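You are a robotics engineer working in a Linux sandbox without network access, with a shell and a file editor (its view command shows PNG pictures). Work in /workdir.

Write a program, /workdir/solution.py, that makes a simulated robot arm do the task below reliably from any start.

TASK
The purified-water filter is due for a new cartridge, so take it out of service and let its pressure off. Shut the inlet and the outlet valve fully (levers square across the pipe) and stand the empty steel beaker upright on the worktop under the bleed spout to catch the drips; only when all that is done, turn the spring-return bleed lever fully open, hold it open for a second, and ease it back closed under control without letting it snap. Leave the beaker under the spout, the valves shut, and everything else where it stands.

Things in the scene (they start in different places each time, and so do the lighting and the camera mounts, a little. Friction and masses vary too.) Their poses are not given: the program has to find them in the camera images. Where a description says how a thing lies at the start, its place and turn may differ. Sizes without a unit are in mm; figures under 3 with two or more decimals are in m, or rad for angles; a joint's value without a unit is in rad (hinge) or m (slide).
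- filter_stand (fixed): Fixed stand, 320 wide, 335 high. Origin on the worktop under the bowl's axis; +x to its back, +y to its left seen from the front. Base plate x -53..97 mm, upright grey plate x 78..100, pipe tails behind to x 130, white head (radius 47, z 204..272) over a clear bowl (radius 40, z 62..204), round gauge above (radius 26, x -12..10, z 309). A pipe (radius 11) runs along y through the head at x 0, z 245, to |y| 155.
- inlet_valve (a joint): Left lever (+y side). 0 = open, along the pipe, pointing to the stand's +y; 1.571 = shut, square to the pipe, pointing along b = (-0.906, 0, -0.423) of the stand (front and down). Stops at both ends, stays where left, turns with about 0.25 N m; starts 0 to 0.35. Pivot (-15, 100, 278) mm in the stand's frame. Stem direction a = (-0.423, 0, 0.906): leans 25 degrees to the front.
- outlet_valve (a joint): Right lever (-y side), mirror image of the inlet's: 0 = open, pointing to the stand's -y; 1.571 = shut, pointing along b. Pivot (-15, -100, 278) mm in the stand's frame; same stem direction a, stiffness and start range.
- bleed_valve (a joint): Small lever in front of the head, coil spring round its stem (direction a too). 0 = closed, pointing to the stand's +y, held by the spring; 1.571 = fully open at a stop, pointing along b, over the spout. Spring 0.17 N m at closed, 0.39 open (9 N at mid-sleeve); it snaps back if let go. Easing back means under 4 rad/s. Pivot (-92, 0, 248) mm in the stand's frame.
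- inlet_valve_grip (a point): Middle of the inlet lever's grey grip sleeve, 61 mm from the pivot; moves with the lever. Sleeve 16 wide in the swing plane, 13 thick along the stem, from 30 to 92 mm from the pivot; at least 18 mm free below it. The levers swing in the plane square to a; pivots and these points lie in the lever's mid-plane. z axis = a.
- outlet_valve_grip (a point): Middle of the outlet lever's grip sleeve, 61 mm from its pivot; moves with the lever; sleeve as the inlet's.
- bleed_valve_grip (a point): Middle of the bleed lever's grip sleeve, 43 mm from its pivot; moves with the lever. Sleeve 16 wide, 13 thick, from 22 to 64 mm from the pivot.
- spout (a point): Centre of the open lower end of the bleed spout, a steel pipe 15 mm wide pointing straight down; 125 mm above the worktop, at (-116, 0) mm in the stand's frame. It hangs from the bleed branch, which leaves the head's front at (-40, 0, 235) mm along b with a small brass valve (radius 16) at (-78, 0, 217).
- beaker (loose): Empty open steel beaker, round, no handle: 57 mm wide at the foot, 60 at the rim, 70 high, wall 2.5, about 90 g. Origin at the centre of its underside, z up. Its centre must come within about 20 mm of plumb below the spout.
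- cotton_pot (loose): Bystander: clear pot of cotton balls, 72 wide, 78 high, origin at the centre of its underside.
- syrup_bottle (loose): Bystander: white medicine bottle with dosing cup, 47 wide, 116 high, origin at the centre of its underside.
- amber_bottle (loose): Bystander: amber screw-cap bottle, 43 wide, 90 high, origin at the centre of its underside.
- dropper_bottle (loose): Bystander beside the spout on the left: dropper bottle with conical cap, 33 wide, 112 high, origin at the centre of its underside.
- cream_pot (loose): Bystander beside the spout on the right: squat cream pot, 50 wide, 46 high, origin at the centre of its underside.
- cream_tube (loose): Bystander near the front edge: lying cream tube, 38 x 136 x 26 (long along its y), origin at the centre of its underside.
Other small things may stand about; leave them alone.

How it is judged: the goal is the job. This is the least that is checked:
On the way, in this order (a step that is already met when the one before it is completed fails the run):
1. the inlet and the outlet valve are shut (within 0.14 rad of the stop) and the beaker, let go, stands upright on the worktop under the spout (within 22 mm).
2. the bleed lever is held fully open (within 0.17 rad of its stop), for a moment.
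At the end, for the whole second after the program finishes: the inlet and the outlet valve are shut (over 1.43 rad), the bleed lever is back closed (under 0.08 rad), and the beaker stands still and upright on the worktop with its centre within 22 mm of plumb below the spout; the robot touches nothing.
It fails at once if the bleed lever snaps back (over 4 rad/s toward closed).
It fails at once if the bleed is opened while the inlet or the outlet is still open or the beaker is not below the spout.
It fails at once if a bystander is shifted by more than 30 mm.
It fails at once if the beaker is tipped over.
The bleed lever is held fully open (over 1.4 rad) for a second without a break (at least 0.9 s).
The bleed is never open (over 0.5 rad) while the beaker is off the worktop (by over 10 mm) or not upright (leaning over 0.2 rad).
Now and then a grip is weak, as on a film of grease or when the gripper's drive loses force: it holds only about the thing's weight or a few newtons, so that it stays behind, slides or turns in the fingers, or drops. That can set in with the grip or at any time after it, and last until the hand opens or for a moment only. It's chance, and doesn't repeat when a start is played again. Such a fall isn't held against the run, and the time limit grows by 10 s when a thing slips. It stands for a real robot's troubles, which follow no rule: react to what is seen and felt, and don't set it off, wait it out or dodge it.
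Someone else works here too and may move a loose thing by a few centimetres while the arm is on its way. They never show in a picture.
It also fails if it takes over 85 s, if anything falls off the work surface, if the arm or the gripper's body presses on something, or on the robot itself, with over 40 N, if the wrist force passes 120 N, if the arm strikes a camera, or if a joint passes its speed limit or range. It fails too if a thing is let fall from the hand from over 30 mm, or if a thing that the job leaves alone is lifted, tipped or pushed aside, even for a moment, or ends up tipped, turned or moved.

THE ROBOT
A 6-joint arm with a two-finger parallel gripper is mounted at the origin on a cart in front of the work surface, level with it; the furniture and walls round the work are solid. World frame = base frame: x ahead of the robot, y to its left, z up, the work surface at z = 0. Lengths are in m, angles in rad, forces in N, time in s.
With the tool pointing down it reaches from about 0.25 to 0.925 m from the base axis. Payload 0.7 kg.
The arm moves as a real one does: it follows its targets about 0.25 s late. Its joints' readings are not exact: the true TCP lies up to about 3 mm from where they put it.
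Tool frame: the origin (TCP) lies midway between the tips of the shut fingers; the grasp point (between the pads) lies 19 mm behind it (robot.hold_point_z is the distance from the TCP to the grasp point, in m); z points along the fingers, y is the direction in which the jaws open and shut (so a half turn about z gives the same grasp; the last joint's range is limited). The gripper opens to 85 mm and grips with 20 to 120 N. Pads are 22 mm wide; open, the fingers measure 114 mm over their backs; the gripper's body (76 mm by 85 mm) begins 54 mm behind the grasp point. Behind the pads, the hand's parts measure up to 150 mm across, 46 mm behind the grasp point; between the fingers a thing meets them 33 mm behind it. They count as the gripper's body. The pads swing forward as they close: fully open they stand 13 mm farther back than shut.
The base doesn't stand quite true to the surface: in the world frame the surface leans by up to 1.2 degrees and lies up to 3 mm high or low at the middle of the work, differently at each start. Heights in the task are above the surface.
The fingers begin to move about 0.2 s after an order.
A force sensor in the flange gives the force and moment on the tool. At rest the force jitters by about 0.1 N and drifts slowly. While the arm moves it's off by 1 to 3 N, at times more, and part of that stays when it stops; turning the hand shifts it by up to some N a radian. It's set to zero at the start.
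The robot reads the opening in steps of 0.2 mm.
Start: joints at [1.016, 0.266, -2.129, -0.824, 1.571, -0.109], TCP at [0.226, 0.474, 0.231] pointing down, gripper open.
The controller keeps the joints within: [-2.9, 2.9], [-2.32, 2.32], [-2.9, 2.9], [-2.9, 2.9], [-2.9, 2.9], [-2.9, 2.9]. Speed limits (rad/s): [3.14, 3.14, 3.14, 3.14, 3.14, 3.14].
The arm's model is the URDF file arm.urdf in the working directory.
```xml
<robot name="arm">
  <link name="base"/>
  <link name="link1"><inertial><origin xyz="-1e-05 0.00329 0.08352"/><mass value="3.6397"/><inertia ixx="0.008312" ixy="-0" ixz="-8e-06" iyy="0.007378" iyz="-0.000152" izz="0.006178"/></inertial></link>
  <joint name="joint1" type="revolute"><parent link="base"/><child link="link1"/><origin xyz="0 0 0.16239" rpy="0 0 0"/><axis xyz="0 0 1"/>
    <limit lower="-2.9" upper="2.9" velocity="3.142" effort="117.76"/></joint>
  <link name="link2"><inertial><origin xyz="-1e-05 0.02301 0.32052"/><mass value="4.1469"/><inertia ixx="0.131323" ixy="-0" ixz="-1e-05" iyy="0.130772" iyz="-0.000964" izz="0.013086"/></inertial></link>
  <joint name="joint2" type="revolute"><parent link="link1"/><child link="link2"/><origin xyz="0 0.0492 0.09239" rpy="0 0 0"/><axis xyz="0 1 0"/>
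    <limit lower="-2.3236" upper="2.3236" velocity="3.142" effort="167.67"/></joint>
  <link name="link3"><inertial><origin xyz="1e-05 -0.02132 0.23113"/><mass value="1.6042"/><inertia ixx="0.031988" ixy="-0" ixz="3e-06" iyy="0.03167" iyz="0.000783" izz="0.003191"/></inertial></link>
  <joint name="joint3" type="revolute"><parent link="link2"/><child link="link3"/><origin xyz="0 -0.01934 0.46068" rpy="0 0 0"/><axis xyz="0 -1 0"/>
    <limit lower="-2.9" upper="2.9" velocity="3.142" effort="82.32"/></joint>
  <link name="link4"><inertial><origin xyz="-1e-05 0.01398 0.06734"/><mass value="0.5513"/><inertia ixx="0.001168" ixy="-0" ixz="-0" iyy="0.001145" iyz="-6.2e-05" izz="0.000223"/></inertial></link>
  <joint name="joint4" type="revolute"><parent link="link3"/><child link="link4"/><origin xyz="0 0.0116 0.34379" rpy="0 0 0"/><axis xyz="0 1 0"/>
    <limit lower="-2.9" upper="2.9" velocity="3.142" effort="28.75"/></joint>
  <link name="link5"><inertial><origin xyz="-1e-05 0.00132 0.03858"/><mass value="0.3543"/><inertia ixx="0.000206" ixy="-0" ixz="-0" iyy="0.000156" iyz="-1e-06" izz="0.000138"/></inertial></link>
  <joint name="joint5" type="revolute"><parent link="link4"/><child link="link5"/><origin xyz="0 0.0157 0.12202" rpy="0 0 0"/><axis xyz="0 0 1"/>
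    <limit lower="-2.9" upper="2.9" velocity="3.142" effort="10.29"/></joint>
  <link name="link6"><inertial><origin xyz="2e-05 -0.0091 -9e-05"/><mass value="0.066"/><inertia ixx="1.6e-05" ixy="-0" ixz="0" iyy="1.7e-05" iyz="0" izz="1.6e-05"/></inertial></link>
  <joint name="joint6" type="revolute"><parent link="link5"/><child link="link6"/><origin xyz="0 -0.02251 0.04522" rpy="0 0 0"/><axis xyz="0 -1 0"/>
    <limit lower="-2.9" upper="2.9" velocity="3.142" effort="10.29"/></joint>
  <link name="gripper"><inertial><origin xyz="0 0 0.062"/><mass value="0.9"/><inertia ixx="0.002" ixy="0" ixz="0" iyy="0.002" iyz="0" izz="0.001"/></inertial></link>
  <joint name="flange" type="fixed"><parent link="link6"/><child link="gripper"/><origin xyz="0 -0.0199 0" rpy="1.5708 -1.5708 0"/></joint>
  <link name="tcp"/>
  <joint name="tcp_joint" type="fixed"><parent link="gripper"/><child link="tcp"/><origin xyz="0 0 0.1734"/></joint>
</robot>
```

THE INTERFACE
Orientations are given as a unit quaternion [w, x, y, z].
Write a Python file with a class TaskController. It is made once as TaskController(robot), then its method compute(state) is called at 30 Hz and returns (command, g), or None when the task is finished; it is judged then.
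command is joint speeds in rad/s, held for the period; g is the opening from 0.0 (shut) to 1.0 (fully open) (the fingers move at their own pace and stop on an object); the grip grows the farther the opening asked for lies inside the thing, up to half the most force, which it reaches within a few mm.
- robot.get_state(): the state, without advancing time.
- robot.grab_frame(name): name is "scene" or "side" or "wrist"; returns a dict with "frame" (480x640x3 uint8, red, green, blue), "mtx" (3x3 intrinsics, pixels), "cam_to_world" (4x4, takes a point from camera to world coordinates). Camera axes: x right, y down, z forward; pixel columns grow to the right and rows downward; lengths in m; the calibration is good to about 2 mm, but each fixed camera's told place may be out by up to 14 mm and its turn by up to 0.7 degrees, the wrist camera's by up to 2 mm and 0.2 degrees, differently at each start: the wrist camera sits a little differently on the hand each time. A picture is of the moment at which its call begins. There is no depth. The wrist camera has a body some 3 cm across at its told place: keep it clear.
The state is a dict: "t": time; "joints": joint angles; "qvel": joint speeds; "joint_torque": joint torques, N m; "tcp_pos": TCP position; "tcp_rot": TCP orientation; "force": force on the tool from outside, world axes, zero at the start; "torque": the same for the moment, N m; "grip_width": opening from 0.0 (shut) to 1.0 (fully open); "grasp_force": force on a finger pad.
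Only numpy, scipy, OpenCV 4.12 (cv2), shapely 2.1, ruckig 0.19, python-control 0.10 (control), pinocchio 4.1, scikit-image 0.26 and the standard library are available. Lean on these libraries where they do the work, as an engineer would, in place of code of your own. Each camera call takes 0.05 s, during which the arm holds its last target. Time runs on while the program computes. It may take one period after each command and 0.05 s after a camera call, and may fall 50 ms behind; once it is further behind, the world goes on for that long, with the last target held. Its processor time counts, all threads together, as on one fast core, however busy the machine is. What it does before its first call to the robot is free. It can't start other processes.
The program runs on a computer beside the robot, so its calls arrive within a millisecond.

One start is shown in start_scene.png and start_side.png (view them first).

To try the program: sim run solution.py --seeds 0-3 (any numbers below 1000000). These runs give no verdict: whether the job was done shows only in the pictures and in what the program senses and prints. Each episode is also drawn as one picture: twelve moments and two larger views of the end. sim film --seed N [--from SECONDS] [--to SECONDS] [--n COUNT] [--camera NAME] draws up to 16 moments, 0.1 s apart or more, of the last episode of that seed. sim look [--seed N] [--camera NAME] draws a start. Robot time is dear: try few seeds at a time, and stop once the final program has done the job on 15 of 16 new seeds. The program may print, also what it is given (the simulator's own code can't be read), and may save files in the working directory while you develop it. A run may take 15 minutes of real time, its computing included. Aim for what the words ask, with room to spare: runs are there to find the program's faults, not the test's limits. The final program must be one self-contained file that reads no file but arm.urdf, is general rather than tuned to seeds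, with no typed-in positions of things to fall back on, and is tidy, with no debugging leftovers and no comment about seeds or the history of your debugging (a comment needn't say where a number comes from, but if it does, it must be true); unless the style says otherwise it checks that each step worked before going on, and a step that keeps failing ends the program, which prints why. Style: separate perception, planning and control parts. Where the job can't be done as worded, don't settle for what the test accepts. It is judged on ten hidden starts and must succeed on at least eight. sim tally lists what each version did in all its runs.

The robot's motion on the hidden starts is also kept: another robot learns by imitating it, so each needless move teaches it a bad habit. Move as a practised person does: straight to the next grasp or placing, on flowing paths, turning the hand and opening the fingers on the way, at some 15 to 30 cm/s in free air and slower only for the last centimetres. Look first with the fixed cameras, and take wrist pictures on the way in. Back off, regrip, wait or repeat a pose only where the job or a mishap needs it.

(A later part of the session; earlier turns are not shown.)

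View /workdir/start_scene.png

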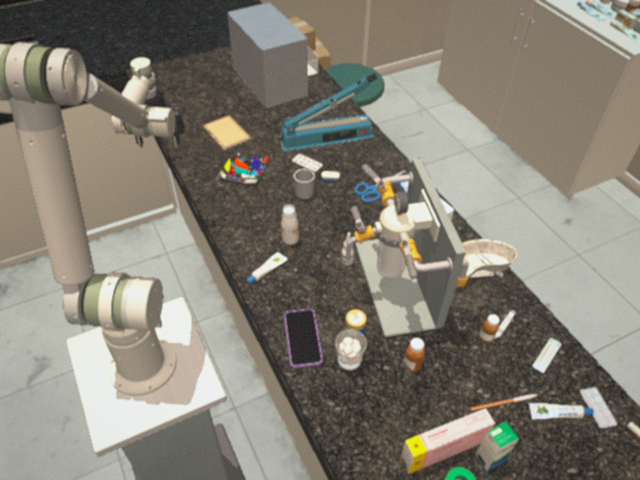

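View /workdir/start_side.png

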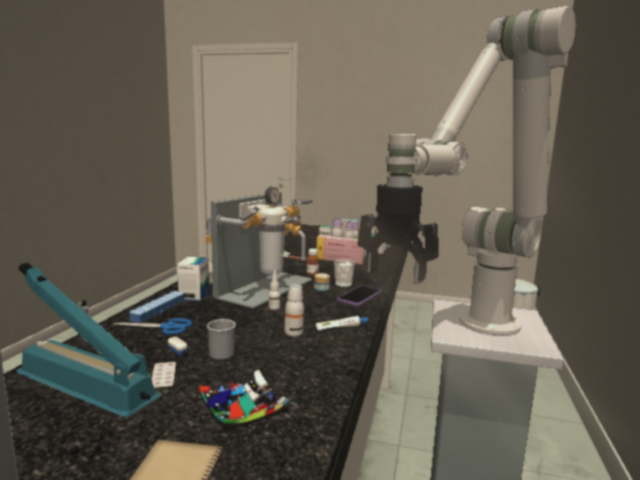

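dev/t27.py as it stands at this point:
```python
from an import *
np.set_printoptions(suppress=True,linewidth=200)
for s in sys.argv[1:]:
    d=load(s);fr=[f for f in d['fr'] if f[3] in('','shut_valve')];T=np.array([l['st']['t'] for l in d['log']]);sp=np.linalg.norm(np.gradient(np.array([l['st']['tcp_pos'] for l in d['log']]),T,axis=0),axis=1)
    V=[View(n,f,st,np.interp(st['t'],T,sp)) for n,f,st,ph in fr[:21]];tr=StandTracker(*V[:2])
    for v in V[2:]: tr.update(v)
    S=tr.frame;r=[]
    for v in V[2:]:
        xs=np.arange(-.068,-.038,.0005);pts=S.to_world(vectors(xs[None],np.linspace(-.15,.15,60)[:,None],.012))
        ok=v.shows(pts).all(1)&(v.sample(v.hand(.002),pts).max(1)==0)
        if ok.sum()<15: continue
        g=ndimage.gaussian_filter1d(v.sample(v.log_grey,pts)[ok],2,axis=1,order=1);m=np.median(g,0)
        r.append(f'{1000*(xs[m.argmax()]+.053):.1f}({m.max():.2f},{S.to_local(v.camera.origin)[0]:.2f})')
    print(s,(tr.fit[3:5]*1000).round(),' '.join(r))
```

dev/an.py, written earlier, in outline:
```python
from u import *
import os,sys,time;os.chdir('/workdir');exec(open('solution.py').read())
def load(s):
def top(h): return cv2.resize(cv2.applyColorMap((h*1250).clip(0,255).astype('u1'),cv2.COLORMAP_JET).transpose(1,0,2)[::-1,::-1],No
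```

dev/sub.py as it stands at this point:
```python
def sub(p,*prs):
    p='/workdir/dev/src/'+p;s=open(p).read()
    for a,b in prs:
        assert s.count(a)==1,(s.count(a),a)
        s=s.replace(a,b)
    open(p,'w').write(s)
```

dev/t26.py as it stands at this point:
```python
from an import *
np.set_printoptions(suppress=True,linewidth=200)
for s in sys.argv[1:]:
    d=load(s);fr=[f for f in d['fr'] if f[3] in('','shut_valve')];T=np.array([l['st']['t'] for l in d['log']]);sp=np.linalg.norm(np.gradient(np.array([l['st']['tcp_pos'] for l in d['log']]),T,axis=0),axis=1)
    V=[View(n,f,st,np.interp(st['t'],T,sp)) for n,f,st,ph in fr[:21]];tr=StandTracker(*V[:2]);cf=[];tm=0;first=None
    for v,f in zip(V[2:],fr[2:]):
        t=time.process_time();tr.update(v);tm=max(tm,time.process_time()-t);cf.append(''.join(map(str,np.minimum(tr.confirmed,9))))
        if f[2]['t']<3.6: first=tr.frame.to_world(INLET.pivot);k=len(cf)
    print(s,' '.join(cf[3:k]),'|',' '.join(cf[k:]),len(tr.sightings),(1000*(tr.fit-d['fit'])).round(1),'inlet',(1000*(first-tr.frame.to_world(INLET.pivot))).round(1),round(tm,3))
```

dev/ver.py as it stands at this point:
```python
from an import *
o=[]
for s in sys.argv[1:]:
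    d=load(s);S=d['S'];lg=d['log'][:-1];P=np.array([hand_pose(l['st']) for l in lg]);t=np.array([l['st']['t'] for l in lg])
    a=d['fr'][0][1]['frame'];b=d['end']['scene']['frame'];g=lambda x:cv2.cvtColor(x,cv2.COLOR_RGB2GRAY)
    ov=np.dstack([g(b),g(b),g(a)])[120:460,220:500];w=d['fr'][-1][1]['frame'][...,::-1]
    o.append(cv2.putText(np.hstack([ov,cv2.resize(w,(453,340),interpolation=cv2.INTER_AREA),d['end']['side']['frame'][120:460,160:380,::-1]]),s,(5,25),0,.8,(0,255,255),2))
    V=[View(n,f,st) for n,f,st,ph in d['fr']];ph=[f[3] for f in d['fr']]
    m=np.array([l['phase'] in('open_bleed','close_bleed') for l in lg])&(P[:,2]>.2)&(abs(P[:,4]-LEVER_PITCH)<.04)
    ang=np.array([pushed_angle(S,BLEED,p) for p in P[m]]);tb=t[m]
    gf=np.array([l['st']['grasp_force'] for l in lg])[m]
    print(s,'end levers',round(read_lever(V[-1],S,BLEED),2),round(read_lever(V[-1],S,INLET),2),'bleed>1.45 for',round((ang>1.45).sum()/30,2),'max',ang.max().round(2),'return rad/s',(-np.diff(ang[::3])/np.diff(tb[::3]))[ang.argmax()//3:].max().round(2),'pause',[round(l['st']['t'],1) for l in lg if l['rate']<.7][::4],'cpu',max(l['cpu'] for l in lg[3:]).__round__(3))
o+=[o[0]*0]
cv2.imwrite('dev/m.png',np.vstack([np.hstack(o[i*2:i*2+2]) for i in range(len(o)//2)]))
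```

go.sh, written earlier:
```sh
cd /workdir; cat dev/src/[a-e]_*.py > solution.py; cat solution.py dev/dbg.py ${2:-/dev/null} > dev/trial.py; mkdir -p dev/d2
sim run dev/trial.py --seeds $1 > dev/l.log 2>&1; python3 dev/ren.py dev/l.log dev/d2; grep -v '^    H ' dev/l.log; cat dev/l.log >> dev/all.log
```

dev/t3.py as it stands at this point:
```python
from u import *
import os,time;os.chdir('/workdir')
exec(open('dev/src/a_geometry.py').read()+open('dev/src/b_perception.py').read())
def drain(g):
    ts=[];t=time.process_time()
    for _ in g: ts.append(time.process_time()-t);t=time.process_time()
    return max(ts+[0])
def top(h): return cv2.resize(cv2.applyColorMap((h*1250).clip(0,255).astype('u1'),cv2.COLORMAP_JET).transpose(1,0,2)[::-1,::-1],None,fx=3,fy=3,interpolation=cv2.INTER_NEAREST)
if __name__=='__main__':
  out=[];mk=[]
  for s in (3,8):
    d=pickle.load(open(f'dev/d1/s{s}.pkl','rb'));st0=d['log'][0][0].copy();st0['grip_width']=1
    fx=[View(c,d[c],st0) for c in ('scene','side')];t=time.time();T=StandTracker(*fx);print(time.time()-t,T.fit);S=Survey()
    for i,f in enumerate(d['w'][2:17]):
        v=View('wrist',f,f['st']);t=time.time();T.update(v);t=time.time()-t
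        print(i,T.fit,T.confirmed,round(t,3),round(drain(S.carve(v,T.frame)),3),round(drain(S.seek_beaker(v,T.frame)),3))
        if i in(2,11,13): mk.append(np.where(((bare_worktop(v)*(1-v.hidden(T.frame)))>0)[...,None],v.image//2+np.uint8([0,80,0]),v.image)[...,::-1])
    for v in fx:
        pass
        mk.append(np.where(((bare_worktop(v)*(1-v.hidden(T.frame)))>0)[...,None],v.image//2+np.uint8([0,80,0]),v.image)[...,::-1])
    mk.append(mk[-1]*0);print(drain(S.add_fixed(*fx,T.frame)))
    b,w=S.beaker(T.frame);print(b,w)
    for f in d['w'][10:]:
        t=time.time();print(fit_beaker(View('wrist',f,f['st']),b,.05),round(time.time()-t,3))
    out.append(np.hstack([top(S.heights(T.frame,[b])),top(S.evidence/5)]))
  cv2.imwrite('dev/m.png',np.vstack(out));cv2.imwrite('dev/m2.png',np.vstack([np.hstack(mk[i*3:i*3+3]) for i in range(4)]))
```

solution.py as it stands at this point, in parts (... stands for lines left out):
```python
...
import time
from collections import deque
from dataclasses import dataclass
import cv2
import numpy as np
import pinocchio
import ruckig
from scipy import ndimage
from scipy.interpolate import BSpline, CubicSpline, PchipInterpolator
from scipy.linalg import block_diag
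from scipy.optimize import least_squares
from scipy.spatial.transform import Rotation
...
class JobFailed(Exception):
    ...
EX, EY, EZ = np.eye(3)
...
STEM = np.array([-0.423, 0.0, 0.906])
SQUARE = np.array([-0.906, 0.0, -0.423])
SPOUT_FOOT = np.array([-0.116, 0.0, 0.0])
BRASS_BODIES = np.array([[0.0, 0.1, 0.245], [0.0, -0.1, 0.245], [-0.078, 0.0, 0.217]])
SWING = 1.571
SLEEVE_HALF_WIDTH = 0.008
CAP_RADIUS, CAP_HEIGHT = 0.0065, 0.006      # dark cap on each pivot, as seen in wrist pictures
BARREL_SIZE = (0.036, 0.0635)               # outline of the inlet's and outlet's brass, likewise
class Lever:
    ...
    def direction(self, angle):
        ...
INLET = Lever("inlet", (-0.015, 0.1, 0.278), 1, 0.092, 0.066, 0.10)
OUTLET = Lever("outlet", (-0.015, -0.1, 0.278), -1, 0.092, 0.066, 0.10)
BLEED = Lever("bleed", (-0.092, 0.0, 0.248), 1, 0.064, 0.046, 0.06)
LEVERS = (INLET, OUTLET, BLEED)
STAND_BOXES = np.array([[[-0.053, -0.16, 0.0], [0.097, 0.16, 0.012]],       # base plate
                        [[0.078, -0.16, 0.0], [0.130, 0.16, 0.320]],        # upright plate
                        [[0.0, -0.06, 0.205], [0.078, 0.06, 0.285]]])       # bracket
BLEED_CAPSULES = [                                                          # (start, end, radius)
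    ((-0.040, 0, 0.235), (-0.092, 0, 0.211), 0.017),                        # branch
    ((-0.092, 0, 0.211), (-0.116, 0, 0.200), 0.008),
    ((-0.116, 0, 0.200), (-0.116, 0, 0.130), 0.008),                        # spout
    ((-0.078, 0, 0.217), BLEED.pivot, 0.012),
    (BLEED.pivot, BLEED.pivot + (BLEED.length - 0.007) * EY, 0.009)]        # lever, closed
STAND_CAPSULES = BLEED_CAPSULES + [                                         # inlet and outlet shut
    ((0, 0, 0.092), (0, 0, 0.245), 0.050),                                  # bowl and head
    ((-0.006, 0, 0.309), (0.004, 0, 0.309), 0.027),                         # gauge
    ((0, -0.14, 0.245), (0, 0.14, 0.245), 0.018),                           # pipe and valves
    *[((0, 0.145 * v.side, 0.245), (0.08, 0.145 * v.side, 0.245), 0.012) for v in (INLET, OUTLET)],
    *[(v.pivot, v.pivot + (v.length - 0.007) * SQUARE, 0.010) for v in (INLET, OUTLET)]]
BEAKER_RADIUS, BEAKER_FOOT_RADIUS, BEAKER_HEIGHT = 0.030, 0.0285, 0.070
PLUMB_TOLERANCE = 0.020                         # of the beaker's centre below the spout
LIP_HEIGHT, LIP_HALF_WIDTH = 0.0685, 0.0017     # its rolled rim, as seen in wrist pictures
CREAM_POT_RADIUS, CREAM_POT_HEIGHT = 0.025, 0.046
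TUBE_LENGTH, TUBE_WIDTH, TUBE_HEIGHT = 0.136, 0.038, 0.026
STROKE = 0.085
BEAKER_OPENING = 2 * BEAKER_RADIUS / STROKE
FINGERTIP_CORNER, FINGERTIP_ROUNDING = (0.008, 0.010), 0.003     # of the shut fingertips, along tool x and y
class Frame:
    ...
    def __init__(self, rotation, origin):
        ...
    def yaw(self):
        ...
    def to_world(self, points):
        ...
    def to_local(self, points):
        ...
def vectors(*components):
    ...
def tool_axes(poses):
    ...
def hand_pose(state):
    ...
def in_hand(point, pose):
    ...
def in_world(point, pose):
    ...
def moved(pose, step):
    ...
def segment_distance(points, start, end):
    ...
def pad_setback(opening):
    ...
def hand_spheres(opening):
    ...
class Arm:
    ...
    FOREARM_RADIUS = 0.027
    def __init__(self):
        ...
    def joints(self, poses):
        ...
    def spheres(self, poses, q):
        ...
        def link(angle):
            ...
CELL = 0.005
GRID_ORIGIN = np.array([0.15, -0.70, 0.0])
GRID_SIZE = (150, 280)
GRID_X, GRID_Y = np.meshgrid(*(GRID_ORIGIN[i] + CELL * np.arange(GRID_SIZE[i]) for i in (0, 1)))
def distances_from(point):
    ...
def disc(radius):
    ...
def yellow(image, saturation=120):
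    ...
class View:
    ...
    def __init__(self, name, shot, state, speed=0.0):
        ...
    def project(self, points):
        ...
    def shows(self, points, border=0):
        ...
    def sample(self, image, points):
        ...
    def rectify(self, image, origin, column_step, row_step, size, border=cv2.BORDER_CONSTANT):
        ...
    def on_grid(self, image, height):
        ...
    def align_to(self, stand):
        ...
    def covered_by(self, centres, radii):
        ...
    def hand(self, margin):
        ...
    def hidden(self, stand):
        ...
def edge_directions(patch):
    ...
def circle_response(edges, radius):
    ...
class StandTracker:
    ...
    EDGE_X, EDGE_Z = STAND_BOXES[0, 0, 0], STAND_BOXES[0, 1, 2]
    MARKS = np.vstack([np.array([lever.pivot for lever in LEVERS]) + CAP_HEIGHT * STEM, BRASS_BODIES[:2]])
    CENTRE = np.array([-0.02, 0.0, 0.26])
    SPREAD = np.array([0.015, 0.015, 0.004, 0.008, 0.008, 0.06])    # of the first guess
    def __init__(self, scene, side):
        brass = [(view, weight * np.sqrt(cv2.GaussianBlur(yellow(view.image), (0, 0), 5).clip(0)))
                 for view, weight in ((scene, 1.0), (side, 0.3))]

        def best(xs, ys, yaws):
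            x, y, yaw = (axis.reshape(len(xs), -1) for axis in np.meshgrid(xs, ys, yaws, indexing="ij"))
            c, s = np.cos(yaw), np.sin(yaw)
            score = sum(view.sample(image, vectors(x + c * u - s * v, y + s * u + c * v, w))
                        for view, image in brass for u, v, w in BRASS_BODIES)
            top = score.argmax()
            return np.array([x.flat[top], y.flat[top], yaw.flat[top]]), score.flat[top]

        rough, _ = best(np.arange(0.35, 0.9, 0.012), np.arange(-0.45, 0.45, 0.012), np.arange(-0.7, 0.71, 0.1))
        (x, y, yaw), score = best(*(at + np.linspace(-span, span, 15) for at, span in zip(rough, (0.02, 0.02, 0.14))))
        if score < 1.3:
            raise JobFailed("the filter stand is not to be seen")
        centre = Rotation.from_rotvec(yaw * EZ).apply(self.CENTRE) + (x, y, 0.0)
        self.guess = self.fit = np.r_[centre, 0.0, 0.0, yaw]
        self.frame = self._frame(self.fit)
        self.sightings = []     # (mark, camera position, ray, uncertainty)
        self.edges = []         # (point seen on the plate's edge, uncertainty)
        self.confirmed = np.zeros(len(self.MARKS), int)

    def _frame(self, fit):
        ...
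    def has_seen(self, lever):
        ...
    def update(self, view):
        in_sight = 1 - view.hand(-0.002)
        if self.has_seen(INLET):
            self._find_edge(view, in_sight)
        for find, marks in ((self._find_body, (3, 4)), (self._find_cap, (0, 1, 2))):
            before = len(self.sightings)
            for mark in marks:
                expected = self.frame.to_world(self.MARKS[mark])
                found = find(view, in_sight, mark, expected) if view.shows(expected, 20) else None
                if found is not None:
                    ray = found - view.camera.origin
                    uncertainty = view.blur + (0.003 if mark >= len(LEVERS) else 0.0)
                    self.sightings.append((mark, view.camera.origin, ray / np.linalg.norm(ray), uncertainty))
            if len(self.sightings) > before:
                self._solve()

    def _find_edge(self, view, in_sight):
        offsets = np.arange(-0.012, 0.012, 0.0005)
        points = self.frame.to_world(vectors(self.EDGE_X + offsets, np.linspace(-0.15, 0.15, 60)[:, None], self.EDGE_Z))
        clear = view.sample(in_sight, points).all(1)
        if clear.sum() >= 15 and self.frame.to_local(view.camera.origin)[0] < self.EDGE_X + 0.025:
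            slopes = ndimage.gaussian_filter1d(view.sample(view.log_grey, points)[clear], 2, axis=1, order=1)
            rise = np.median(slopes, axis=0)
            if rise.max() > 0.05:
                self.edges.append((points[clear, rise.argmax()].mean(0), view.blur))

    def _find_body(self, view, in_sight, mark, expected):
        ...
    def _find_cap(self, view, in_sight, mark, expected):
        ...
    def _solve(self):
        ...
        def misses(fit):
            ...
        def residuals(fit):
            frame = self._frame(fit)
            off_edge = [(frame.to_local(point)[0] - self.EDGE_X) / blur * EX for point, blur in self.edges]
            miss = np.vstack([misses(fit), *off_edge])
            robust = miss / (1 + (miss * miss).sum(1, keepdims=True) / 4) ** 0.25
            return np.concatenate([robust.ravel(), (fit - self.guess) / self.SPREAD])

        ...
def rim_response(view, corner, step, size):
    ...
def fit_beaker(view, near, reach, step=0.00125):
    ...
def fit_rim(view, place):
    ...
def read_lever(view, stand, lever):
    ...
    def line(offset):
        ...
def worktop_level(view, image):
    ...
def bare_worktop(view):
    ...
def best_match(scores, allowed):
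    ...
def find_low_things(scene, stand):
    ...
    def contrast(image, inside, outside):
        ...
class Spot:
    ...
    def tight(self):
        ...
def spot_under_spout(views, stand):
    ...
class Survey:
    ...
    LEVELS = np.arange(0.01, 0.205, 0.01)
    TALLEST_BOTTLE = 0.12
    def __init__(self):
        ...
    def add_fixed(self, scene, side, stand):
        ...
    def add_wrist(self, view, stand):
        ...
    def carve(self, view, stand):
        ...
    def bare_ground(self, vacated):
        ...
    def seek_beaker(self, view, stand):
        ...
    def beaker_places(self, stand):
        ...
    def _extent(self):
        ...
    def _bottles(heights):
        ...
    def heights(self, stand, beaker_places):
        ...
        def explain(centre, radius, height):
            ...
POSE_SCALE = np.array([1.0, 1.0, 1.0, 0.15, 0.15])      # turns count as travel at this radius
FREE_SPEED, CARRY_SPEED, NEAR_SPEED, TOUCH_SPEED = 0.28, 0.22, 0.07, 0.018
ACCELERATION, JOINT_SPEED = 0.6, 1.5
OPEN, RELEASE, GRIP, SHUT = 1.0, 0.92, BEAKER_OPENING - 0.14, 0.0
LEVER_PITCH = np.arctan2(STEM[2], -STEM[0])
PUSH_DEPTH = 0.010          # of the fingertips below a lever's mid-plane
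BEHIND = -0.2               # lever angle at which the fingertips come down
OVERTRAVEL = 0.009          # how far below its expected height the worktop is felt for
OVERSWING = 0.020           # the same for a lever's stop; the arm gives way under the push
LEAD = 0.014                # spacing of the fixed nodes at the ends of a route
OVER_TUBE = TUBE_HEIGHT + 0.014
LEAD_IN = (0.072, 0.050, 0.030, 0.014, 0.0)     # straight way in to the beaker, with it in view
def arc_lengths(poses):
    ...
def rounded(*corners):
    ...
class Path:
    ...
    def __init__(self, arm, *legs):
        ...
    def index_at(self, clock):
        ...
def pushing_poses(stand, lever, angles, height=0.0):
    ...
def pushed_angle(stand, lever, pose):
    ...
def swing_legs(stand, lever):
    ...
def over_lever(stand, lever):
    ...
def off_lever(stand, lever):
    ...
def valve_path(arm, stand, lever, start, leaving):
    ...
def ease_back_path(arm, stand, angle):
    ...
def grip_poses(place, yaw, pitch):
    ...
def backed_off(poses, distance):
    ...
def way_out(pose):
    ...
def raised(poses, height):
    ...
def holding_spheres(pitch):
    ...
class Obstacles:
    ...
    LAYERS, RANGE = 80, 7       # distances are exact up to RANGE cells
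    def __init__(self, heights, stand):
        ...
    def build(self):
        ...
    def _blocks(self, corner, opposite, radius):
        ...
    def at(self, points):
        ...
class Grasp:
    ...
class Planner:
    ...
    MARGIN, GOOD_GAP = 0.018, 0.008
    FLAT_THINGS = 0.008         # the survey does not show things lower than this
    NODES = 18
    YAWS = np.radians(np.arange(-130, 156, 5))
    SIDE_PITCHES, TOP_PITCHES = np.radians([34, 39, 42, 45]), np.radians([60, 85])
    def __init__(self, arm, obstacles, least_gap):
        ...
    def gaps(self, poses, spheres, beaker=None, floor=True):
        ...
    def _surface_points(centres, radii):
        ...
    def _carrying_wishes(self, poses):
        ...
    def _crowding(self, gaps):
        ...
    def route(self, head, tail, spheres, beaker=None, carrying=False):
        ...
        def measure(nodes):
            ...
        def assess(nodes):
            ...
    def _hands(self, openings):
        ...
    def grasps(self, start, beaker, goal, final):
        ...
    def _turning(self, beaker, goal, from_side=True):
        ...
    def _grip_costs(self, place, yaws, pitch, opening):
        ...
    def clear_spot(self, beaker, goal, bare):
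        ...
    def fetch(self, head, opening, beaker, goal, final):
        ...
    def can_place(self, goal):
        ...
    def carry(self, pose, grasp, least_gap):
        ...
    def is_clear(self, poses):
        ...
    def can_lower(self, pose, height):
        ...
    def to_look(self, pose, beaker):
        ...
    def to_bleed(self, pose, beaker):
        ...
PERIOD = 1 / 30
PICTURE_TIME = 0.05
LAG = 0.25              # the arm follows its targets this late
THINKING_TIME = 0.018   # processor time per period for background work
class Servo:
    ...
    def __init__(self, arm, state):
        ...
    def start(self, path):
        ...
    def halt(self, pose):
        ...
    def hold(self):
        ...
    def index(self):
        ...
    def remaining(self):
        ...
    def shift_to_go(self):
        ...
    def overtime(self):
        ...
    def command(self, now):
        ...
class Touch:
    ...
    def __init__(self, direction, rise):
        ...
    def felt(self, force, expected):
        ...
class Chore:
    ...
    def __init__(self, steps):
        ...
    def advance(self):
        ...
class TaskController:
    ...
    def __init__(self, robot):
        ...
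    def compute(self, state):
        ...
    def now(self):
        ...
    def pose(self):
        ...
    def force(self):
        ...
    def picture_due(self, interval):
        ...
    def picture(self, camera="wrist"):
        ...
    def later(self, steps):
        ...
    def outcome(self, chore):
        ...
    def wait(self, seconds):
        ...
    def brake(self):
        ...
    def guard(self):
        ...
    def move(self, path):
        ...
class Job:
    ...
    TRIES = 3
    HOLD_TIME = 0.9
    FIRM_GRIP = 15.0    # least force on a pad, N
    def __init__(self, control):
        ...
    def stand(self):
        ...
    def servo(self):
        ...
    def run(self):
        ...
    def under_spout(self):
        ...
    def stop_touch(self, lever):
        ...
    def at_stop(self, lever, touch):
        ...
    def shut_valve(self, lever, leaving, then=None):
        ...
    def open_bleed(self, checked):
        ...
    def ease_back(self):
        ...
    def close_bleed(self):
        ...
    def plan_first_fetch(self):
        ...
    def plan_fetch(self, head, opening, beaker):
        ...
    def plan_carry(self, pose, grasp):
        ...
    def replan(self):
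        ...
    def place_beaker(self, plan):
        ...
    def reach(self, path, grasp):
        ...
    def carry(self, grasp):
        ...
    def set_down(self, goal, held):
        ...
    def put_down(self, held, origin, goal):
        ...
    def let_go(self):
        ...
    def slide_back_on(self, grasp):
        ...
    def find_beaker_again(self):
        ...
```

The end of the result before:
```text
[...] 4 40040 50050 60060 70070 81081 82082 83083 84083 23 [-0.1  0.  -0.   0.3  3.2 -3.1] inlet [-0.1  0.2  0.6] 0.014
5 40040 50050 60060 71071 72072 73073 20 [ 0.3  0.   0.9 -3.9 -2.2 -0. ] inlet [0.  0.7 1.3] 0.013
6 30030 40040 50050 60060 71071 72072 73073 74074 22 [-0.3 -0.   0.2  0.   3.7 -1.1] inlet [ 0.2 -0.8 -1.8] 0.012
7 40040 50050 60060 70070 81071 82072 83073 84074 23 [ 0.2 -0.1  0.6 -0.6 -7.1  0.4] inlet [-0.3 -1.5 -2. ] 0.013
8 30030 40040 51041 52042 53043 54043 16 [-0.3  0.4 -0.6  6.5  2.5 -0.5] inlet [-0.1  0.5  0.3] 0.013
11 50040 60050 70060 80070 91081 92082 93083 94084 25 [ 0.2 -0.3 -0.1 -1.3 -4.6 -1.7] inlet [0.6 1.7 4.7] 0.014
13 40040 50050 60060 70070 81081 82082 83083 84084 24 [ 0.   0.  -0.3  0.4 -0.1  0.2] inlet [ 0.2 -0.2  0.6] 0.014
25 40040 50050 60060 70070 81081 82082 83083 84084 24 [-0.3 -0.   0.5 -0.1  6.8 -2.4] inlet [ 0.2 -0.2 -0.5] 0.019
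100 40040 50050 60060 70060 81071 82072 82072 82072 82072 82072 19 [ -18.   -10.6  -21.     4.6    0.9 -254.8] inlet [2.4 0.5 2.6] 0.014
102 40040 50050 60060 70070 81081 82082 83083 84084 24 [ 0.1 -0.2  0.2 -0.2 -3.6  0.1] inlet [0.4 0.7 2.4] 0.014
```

```bash
cd /workdir/dev; cat >> t27.py <<'E'
    print('   edges',[(round(1000*(S.to_local(p)[0]+.053),1),round(b*1000,1)) for p,b in tr.edges])
E
python3 t27.py 0 100 6 3| sed 's/np.float64//g'
```

```text
0 [1. 3.] 3.0(0.14,-0.12) 3.0(0.13,-0.10) 3.0(0.12,-0.07) 3.0(0.11,-0.04) 3.0(0.11,-0.01) -1.0(0.02,0.02) 3.0(0.09,-0.06) 2.5(0.11,-0.07) 2.0(0.10,-0.06) 2.0(0.11,-0.05) -8.5(0.02,-0.02) 0.5(0.00,0.01)
   edges [((-2.5), (2.9))]
100 [-5. -1.] -1.5(0.07,-0.16) -1.5(0.05,-0.12) -1.5(0.06,-0.09) -2.0(0.06,-0.06) -2.0(0.06,-0.02) -3.0(0.03,0.00) -3.5(0.10,-0.05) -4.0(0.10,-0.05) -3.5(0.07,-0.07) -2.5(0.06,-0.06) -2.0(0.07,-0.04) 2.0(0.02,-0.02) -4.5(0.00,0.01) 11.0(0.00,0.03)
   edges []
6 [-0.  4.] -0.5(0.12,-0.10) -1.0(0.12,-0.08) -1.0(0.12,-0.05) -1.0(0.13,-0.02) -1.0(0.11,-0.05) -1.0(0.11,-0.06) -1.5(0.10,-0.07) -2.0(0.11,-0.06) -2.5(0.12,-0.05) -3.0(0.10,-0.04) -10.5(0.01,-0.01) -5.0(0.01,0.01)
   edges [((-2.8), (2.9))]
3 [ -0. -16.] 1.5(0.15,-0.20) 1.5(0.13,-0.16) 2.0(0.11,-0.12) 2.0(0.10,-0.08) 2.0(0.09,-0.01) 1.5(0.10,-0.05) 1.5(0.10,-0.06) 1.5(0.10,-0.07) 1.5(0.11,-0.06) 1.5(0.12,-0.05) 1.0(0.10,-0.03) -14.0(0.01,-0.01) 0.0(0.02,0.01)
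   edges [((0.4), (0.7)), ((1.0), (2.9))]
```

```bash
cd /workdir/dev; cat > t28.py <<'E'
from an import *
d=load(sys.argv[1]);fr=[f for f in d['fr'] if f[3] in('','shut_valve')];V=[View(n,f,st) for n,f,st,ph in fr[:21]];tr=StandTracker(*V[:2]);o=[]
for v in V[2:]:
    S=tr.frame;pts=S.to_world(vectors(-.053+np.arange(-.012,.012,.0005),np.linspace(-.15,.15,60)[:,None],.012));c=v.sample(1-v.hand(-.002),pts).all(1)
    if c.sum(): g=np.median(ndimage.gaussian_filter1d(v.sample(v.log_grey,pts)[c],2,axis=1,order=1),0);print(tr.has_seen(INLET),c.sum(),g.max().round(3),g.argmax(),S.to_local(v.camera.origin).round(3))
    tr.update(v)
E
python3 t28.py 0;  python3 t28.py 100
```

```text
False 8 0.145 21 [-0.178  0.39   0.48 ]
False 28 0.057 24 [-0.135  0.317  0.501]
False 38 0.031 30 [-0.106  0.278  0.509]
False 47 0.035 22 [-0.075  0.242  0.512]
False 53 0.031 23 [-0.042  0.21   0.509]
True 52 0.014 20 [-0.01   0.194  0.495]
True 35 0.005 25 [0.015 0.176 0.472]
True 59 0.013 24 [-0.059  0.119  0.418]
True 60 0.008 30 [-0.069  0.097  0.454]
True 60 0.04 24 [-0.056  0.025  0.484]
True 51 0.135 24 [-0.048 -0.022  0.498]
True 42 0.028 22 [-0.022 -0.106  0.504]
True 33 0.005 14 [ 0.006 -0.16   0.483]
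False 19 0.052 7 [-0.155  0.34   0.469]
False 34 0.043 8 [-0.121  0.287  0.492]
False 44 0.028 8 [-0.093  0.252  0.508]
False 51 0.017 5 [-0.061  0.22   0.512]
True 55 0.016 18 [-0.021  0.194  0.505]
True 40 0.014 3 [0.003 0.176 0.488]
True 32 0.012 36 [0.016 0.16  0.47 ]
True 49 0.015 4 [-0.053  0.121  0.404]
True 56 0.009 3 [-0.056  0.123  0.41 ]
True 60 0.015 6 [-0.068  0.11   0.448]
True 60 0.032 16 [-0.06   0.047  0.48 ]
True 48 0.024 7 [-0.042 -0.003  0.492]
True 40 0.029 21 [-0.016 -0.053  0.499]
True 29 0.001 21 [ 0.009 -0.099  0.5  ]
True 29 0.004 22 [ 0.033 -0.137  0.494]
True 25 0.006 6 [ 0.054 -0.157  0.48 ]
True 6 0.0 41 [ 0.066 -0.162  0.472]
```

```bash
cd /workdir/dev; python3 - <<'E'
from sub import sub
sub('b_perception.py',
('''        if self.has_seen(INLET):
            self._find_edge(view, in_sight)
''','''        self.unread.append((view, in_sight))
        while self.unread and self.has_seen(INLET) and self.has_seen(OUTLET):
            self._find_edge(*self.unread.pop())
'''),
('''        self.edges = []         # (point seen on the plate's edge, uncertainty)
''','''        self.edges = np.zeros((0, 4))       # points seen on the plate's edge, and their uncertainties
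        self.unread = []        # views in which the edge is sought once the stand's heading is known
'''),
('self.edges.append((points[clear, rise.argmax()].mean(0), view.blur))','self.edges = np.vstack([self.edges, np.r_[points[clear, rise.argmax()].mean(0), view.blur]])'),
('''            frame = self._frame(fit)
            off_edge = [(frame.to_local(point)[0] - self.EDGE_X) / blur * EX for point, blur in self.edges]
            miss = np.vstack([misses(fit), *off_edge])
''','''            off_edge = (self._frame(fit).to_local(self.edges[:, :3])[:, 0] - self.EDGE_X) / self.edges[:, 3]
            miss = np.vstack([misses(fit), np.outer(off_edge, EX)])
'''),
('''        while self.unread and self.has_seen(INLET) and self.has_seen(OUTLET):
            self._find_edge(*self.unread.pop())
''',''),
('''            if len(self.sightings) > before:
                self._solve()
''','''            if len(self.sightings) > before:
                self._solve()
        if self.has_seen(INLET) and self.has_seen(OUTLET):
            while self.unread:
                self._find_edge(*self.unread.pop())
            self._solve()
'''))
E
cd ..; cat dev/src/[a-e]_*.py > solution.py; cd dev; sed -i '$d' t27.py; python3 t27.py 0 1 2 3 4 5 6 7 8 11 13 25 100 102 | sed 's/([^)]*)//g'; python3 t26.py 0 3 6 11 100 | sed 's/ .*|//'
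```

```text
0 [ 1. -5.] 0.5 0.5 0.5 0.5 0.5 -5.0 0.5 0.0 -0.5 -1.0 -11.0 -5.5
1 [-1. 10.] -1.5 -0.5 -0.5 0.0 0.0 0.0 0.0 0.0 0.0 0.0 0.0 -1.0 0.0
2 [ 1. -5.] 1.5 0.5 0.5 0.5 0.5 -1.0 -0.5 0.0 0.0 0.0 -0.5 -1.5
3 [ -0. -19.] 0.5 0.5 0.5 0.5 1.0 0.5 0.5 0.5 0.5 0.0 0.0 -2.0 -1.0
4 [-1.  4.] -2.0 -0.5 -0.5 0.0 0.0 0.0 0.0 0.0 0.0 0.0 0.0 0.0 -10.0 -11.5
5 [ 1. -4.] 0.5 0.5 0.5 0.5 0.5 -0.5 0.5 0.0 0.0 -0.5 -1.0 -2.0
6 [0. 9.] 0.5 0.5 0.0 0.0 0.0 0.0 -0.5 -1.0 -1.5 -1.5 -9.0 -4.0
7 [  2. -11.] 0.5 0.5 0.5 0.5 0.0 8.0 0.5 0.5 0.0 0.5 -0.5 -1.0 -11.0 0.0
8 [-2.  2.] 0.5 0.5 0.0 -0.5 -9.5 -0.5 0.0 0.0 -0.5 -12.5
11 [-5. -7.] 2.0 1.5 1.0 1.0 0.5 -3.0 -0.5 -1.0 -0.5 0.0 0.0 0.0 -4.0
13 [0. 4.] 0.5 0.5 0.5 0.5 0.0 0.0 0.0 0.0 0.0 0.0 -0.5 -0.5 -1.0
25 [-2.  7.] -1.0 -0.5 -0.5 0.0 0.0 0.5 0.0 0.0 -0.5 -0.5 -1.0 -1.5 -5.5 -5.0
100 [-5.  6.] 0.5 1.0 0.5 0.5 0.5 1.5 -0.5 -1.5 -1.0 0.5 0.5 0.5 5.5 7.0
102 [ 0. -3.] 0.5 0.0 0.5 0.5 0.5 -1.5 0.0 0.0 0.0 0.0 0.0 -0.5 -4.0 1.0
0 40030 50040 60050 71051 72052 73053 18 [ 0.1  0.  -0.5 -1.6 -4.1 -3. ] inlet [-0.2 -0.5 -1.1] 0.023
3 30030 40040 50050 60060 71071 72072 73073 74074 22 [  0.7  -0.2   0.1  -1.3 -18.2   1.3] inlet [-0.3 -0.5  0.2] 0.023
6 30030 40040 50050 60060 71071 72072 73073 74074 22 [-0.4 -0.   0.3  0.1  8.1 -1. ] inlet [ 0.2 -0.7 -1.8] 0.043
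11 50040 60050 70060 80070 91081 92082 93083 94084 25 [ 0.3 -0.3 -0.3 -1.3 -8.3 -1.9] inlet [0.5 1.7 4.8] 0.025
100 40040 50050 60060 70060 81071 82072 82072 82072 82072 82072 19 [ -19.   -10.6  -20.9    4.7    8.3 -262.5] inlet [2.5 0.4 2.5] 0.025
```

```bash
cd /workdir; bash dev/go.sh 100,102; cd dev; python3 ver.py 100 102; cp m.png m3.png; python3 an.py 102 >/dev/null
```

View /workdir/dev/m3.png

View /workdir/dev/m.png

```text
seed 100: ran (26.13 s)
  peaks (forces smoothed over 0.04 s; joint_speed as a share of its limit): {'wrist_N': 32.61, 'joint_speed': 0.44}
  printed:
      stop inlet 1.495
      [0.17-3.95] shut_valve    
      stop outlet 1.575
      [3.95-7.78] shut_valve  [ 0.57   -0.275  -0.0023]  
      [7.78-10.72] reach there [ 0.5679 -0.2743 -0.0024] [ 34. -80.  65.] 
      [10.72-16.50] carry placed [ 0.4606  0.1201 -0.0026]  
      stop bleed 1.545
      [16.77-21.05] open_bleed True [ 0.4609  0.1192 -0.0025]  [ 5.4 11.9 -0.8]
    Done at 24.7 s: valves shut, beaker under the spout, pressure let off.
      [21.05-24.73] close_bleed  [ 0.4609  0.1192 -0.0025]  
seed 102: ran (35.96 s, 0.21 s of it while the program computed)
  peaks (forces smoothed over 0.04 s; joint_speed as a share of its limit): {'wrist_N': 25.66, 'joint_speed': 0.49}; upsets: ['beaker was moved 26 mm at 9.9 s']
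  printed:
      stop inlet 1.575
      [0.17-4.78] shut_valve    
      stop outlet 1.555
      [4.78-8.58] shut_valve  [ 0.515  -0.38   -0.0015]  
    The beaker has been moved; planning anew.
      [8.62-10.30] reach moved [ 0.5036 -0.3717 -0.0082] [ 60. -40. -40.] 
      [11.93-13.83] reach there [ 0.5029 -0.3701 -0.0077] [ 85. -40. -40.] 
    The grip on the beaker is weak; putting it down to grip it anew.
      [13.83-15.23] carry slipped [ 0.5035 -0.3702 -0.0083]  
      [15.50-16.18] slide_back_on True [ 0.5031 -0.37   -0.008 ]  
      [16.18-20.33] carry placed [ 0.5008 -0.0303 -0.0047]  
      [20.60-23.62] reach there [ 0.5022 -0.0282 -0.0049] [34. 50. 50.] 
      [23.62-26.20] carry placed [ 0.5532 -0.0329 -0.0042]  
      stop bleed 1.575
      [26.47-30.67] open_bleed True [ 0.5528 -0.0341 -0.0034]  [ 0.1 -1.3 -1.5]
    Done at 34.4 s: valves shut, beaker under the spout, pressure let off.
      [30.67-34.35] close_bleed  [ 0.5528 -0.0341 -0.0034]  
seed 100 drawn, picture: /workdir/pics/film_72_100.png
seed 102 drawn, picture: /workdir/pics/film_72_102.png
2 run
100 end levers 0.04 1.55 bleed>1.45 for 1.77 max 2.05 return rad/s 8.74 pause [] cpu 0.07
102 end levers -0.02 1.57 bleed>1.45 for 1.67 max 1.57 return rad/s 1.19 pause [10.0, 10.1, 10.3, 10.4, 10.5, 10.7, 10.8, 10.9, 11.1, 11.2, 11.3, 11.5, 11.6, 11.7, 11.9] cpu 0.078
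```

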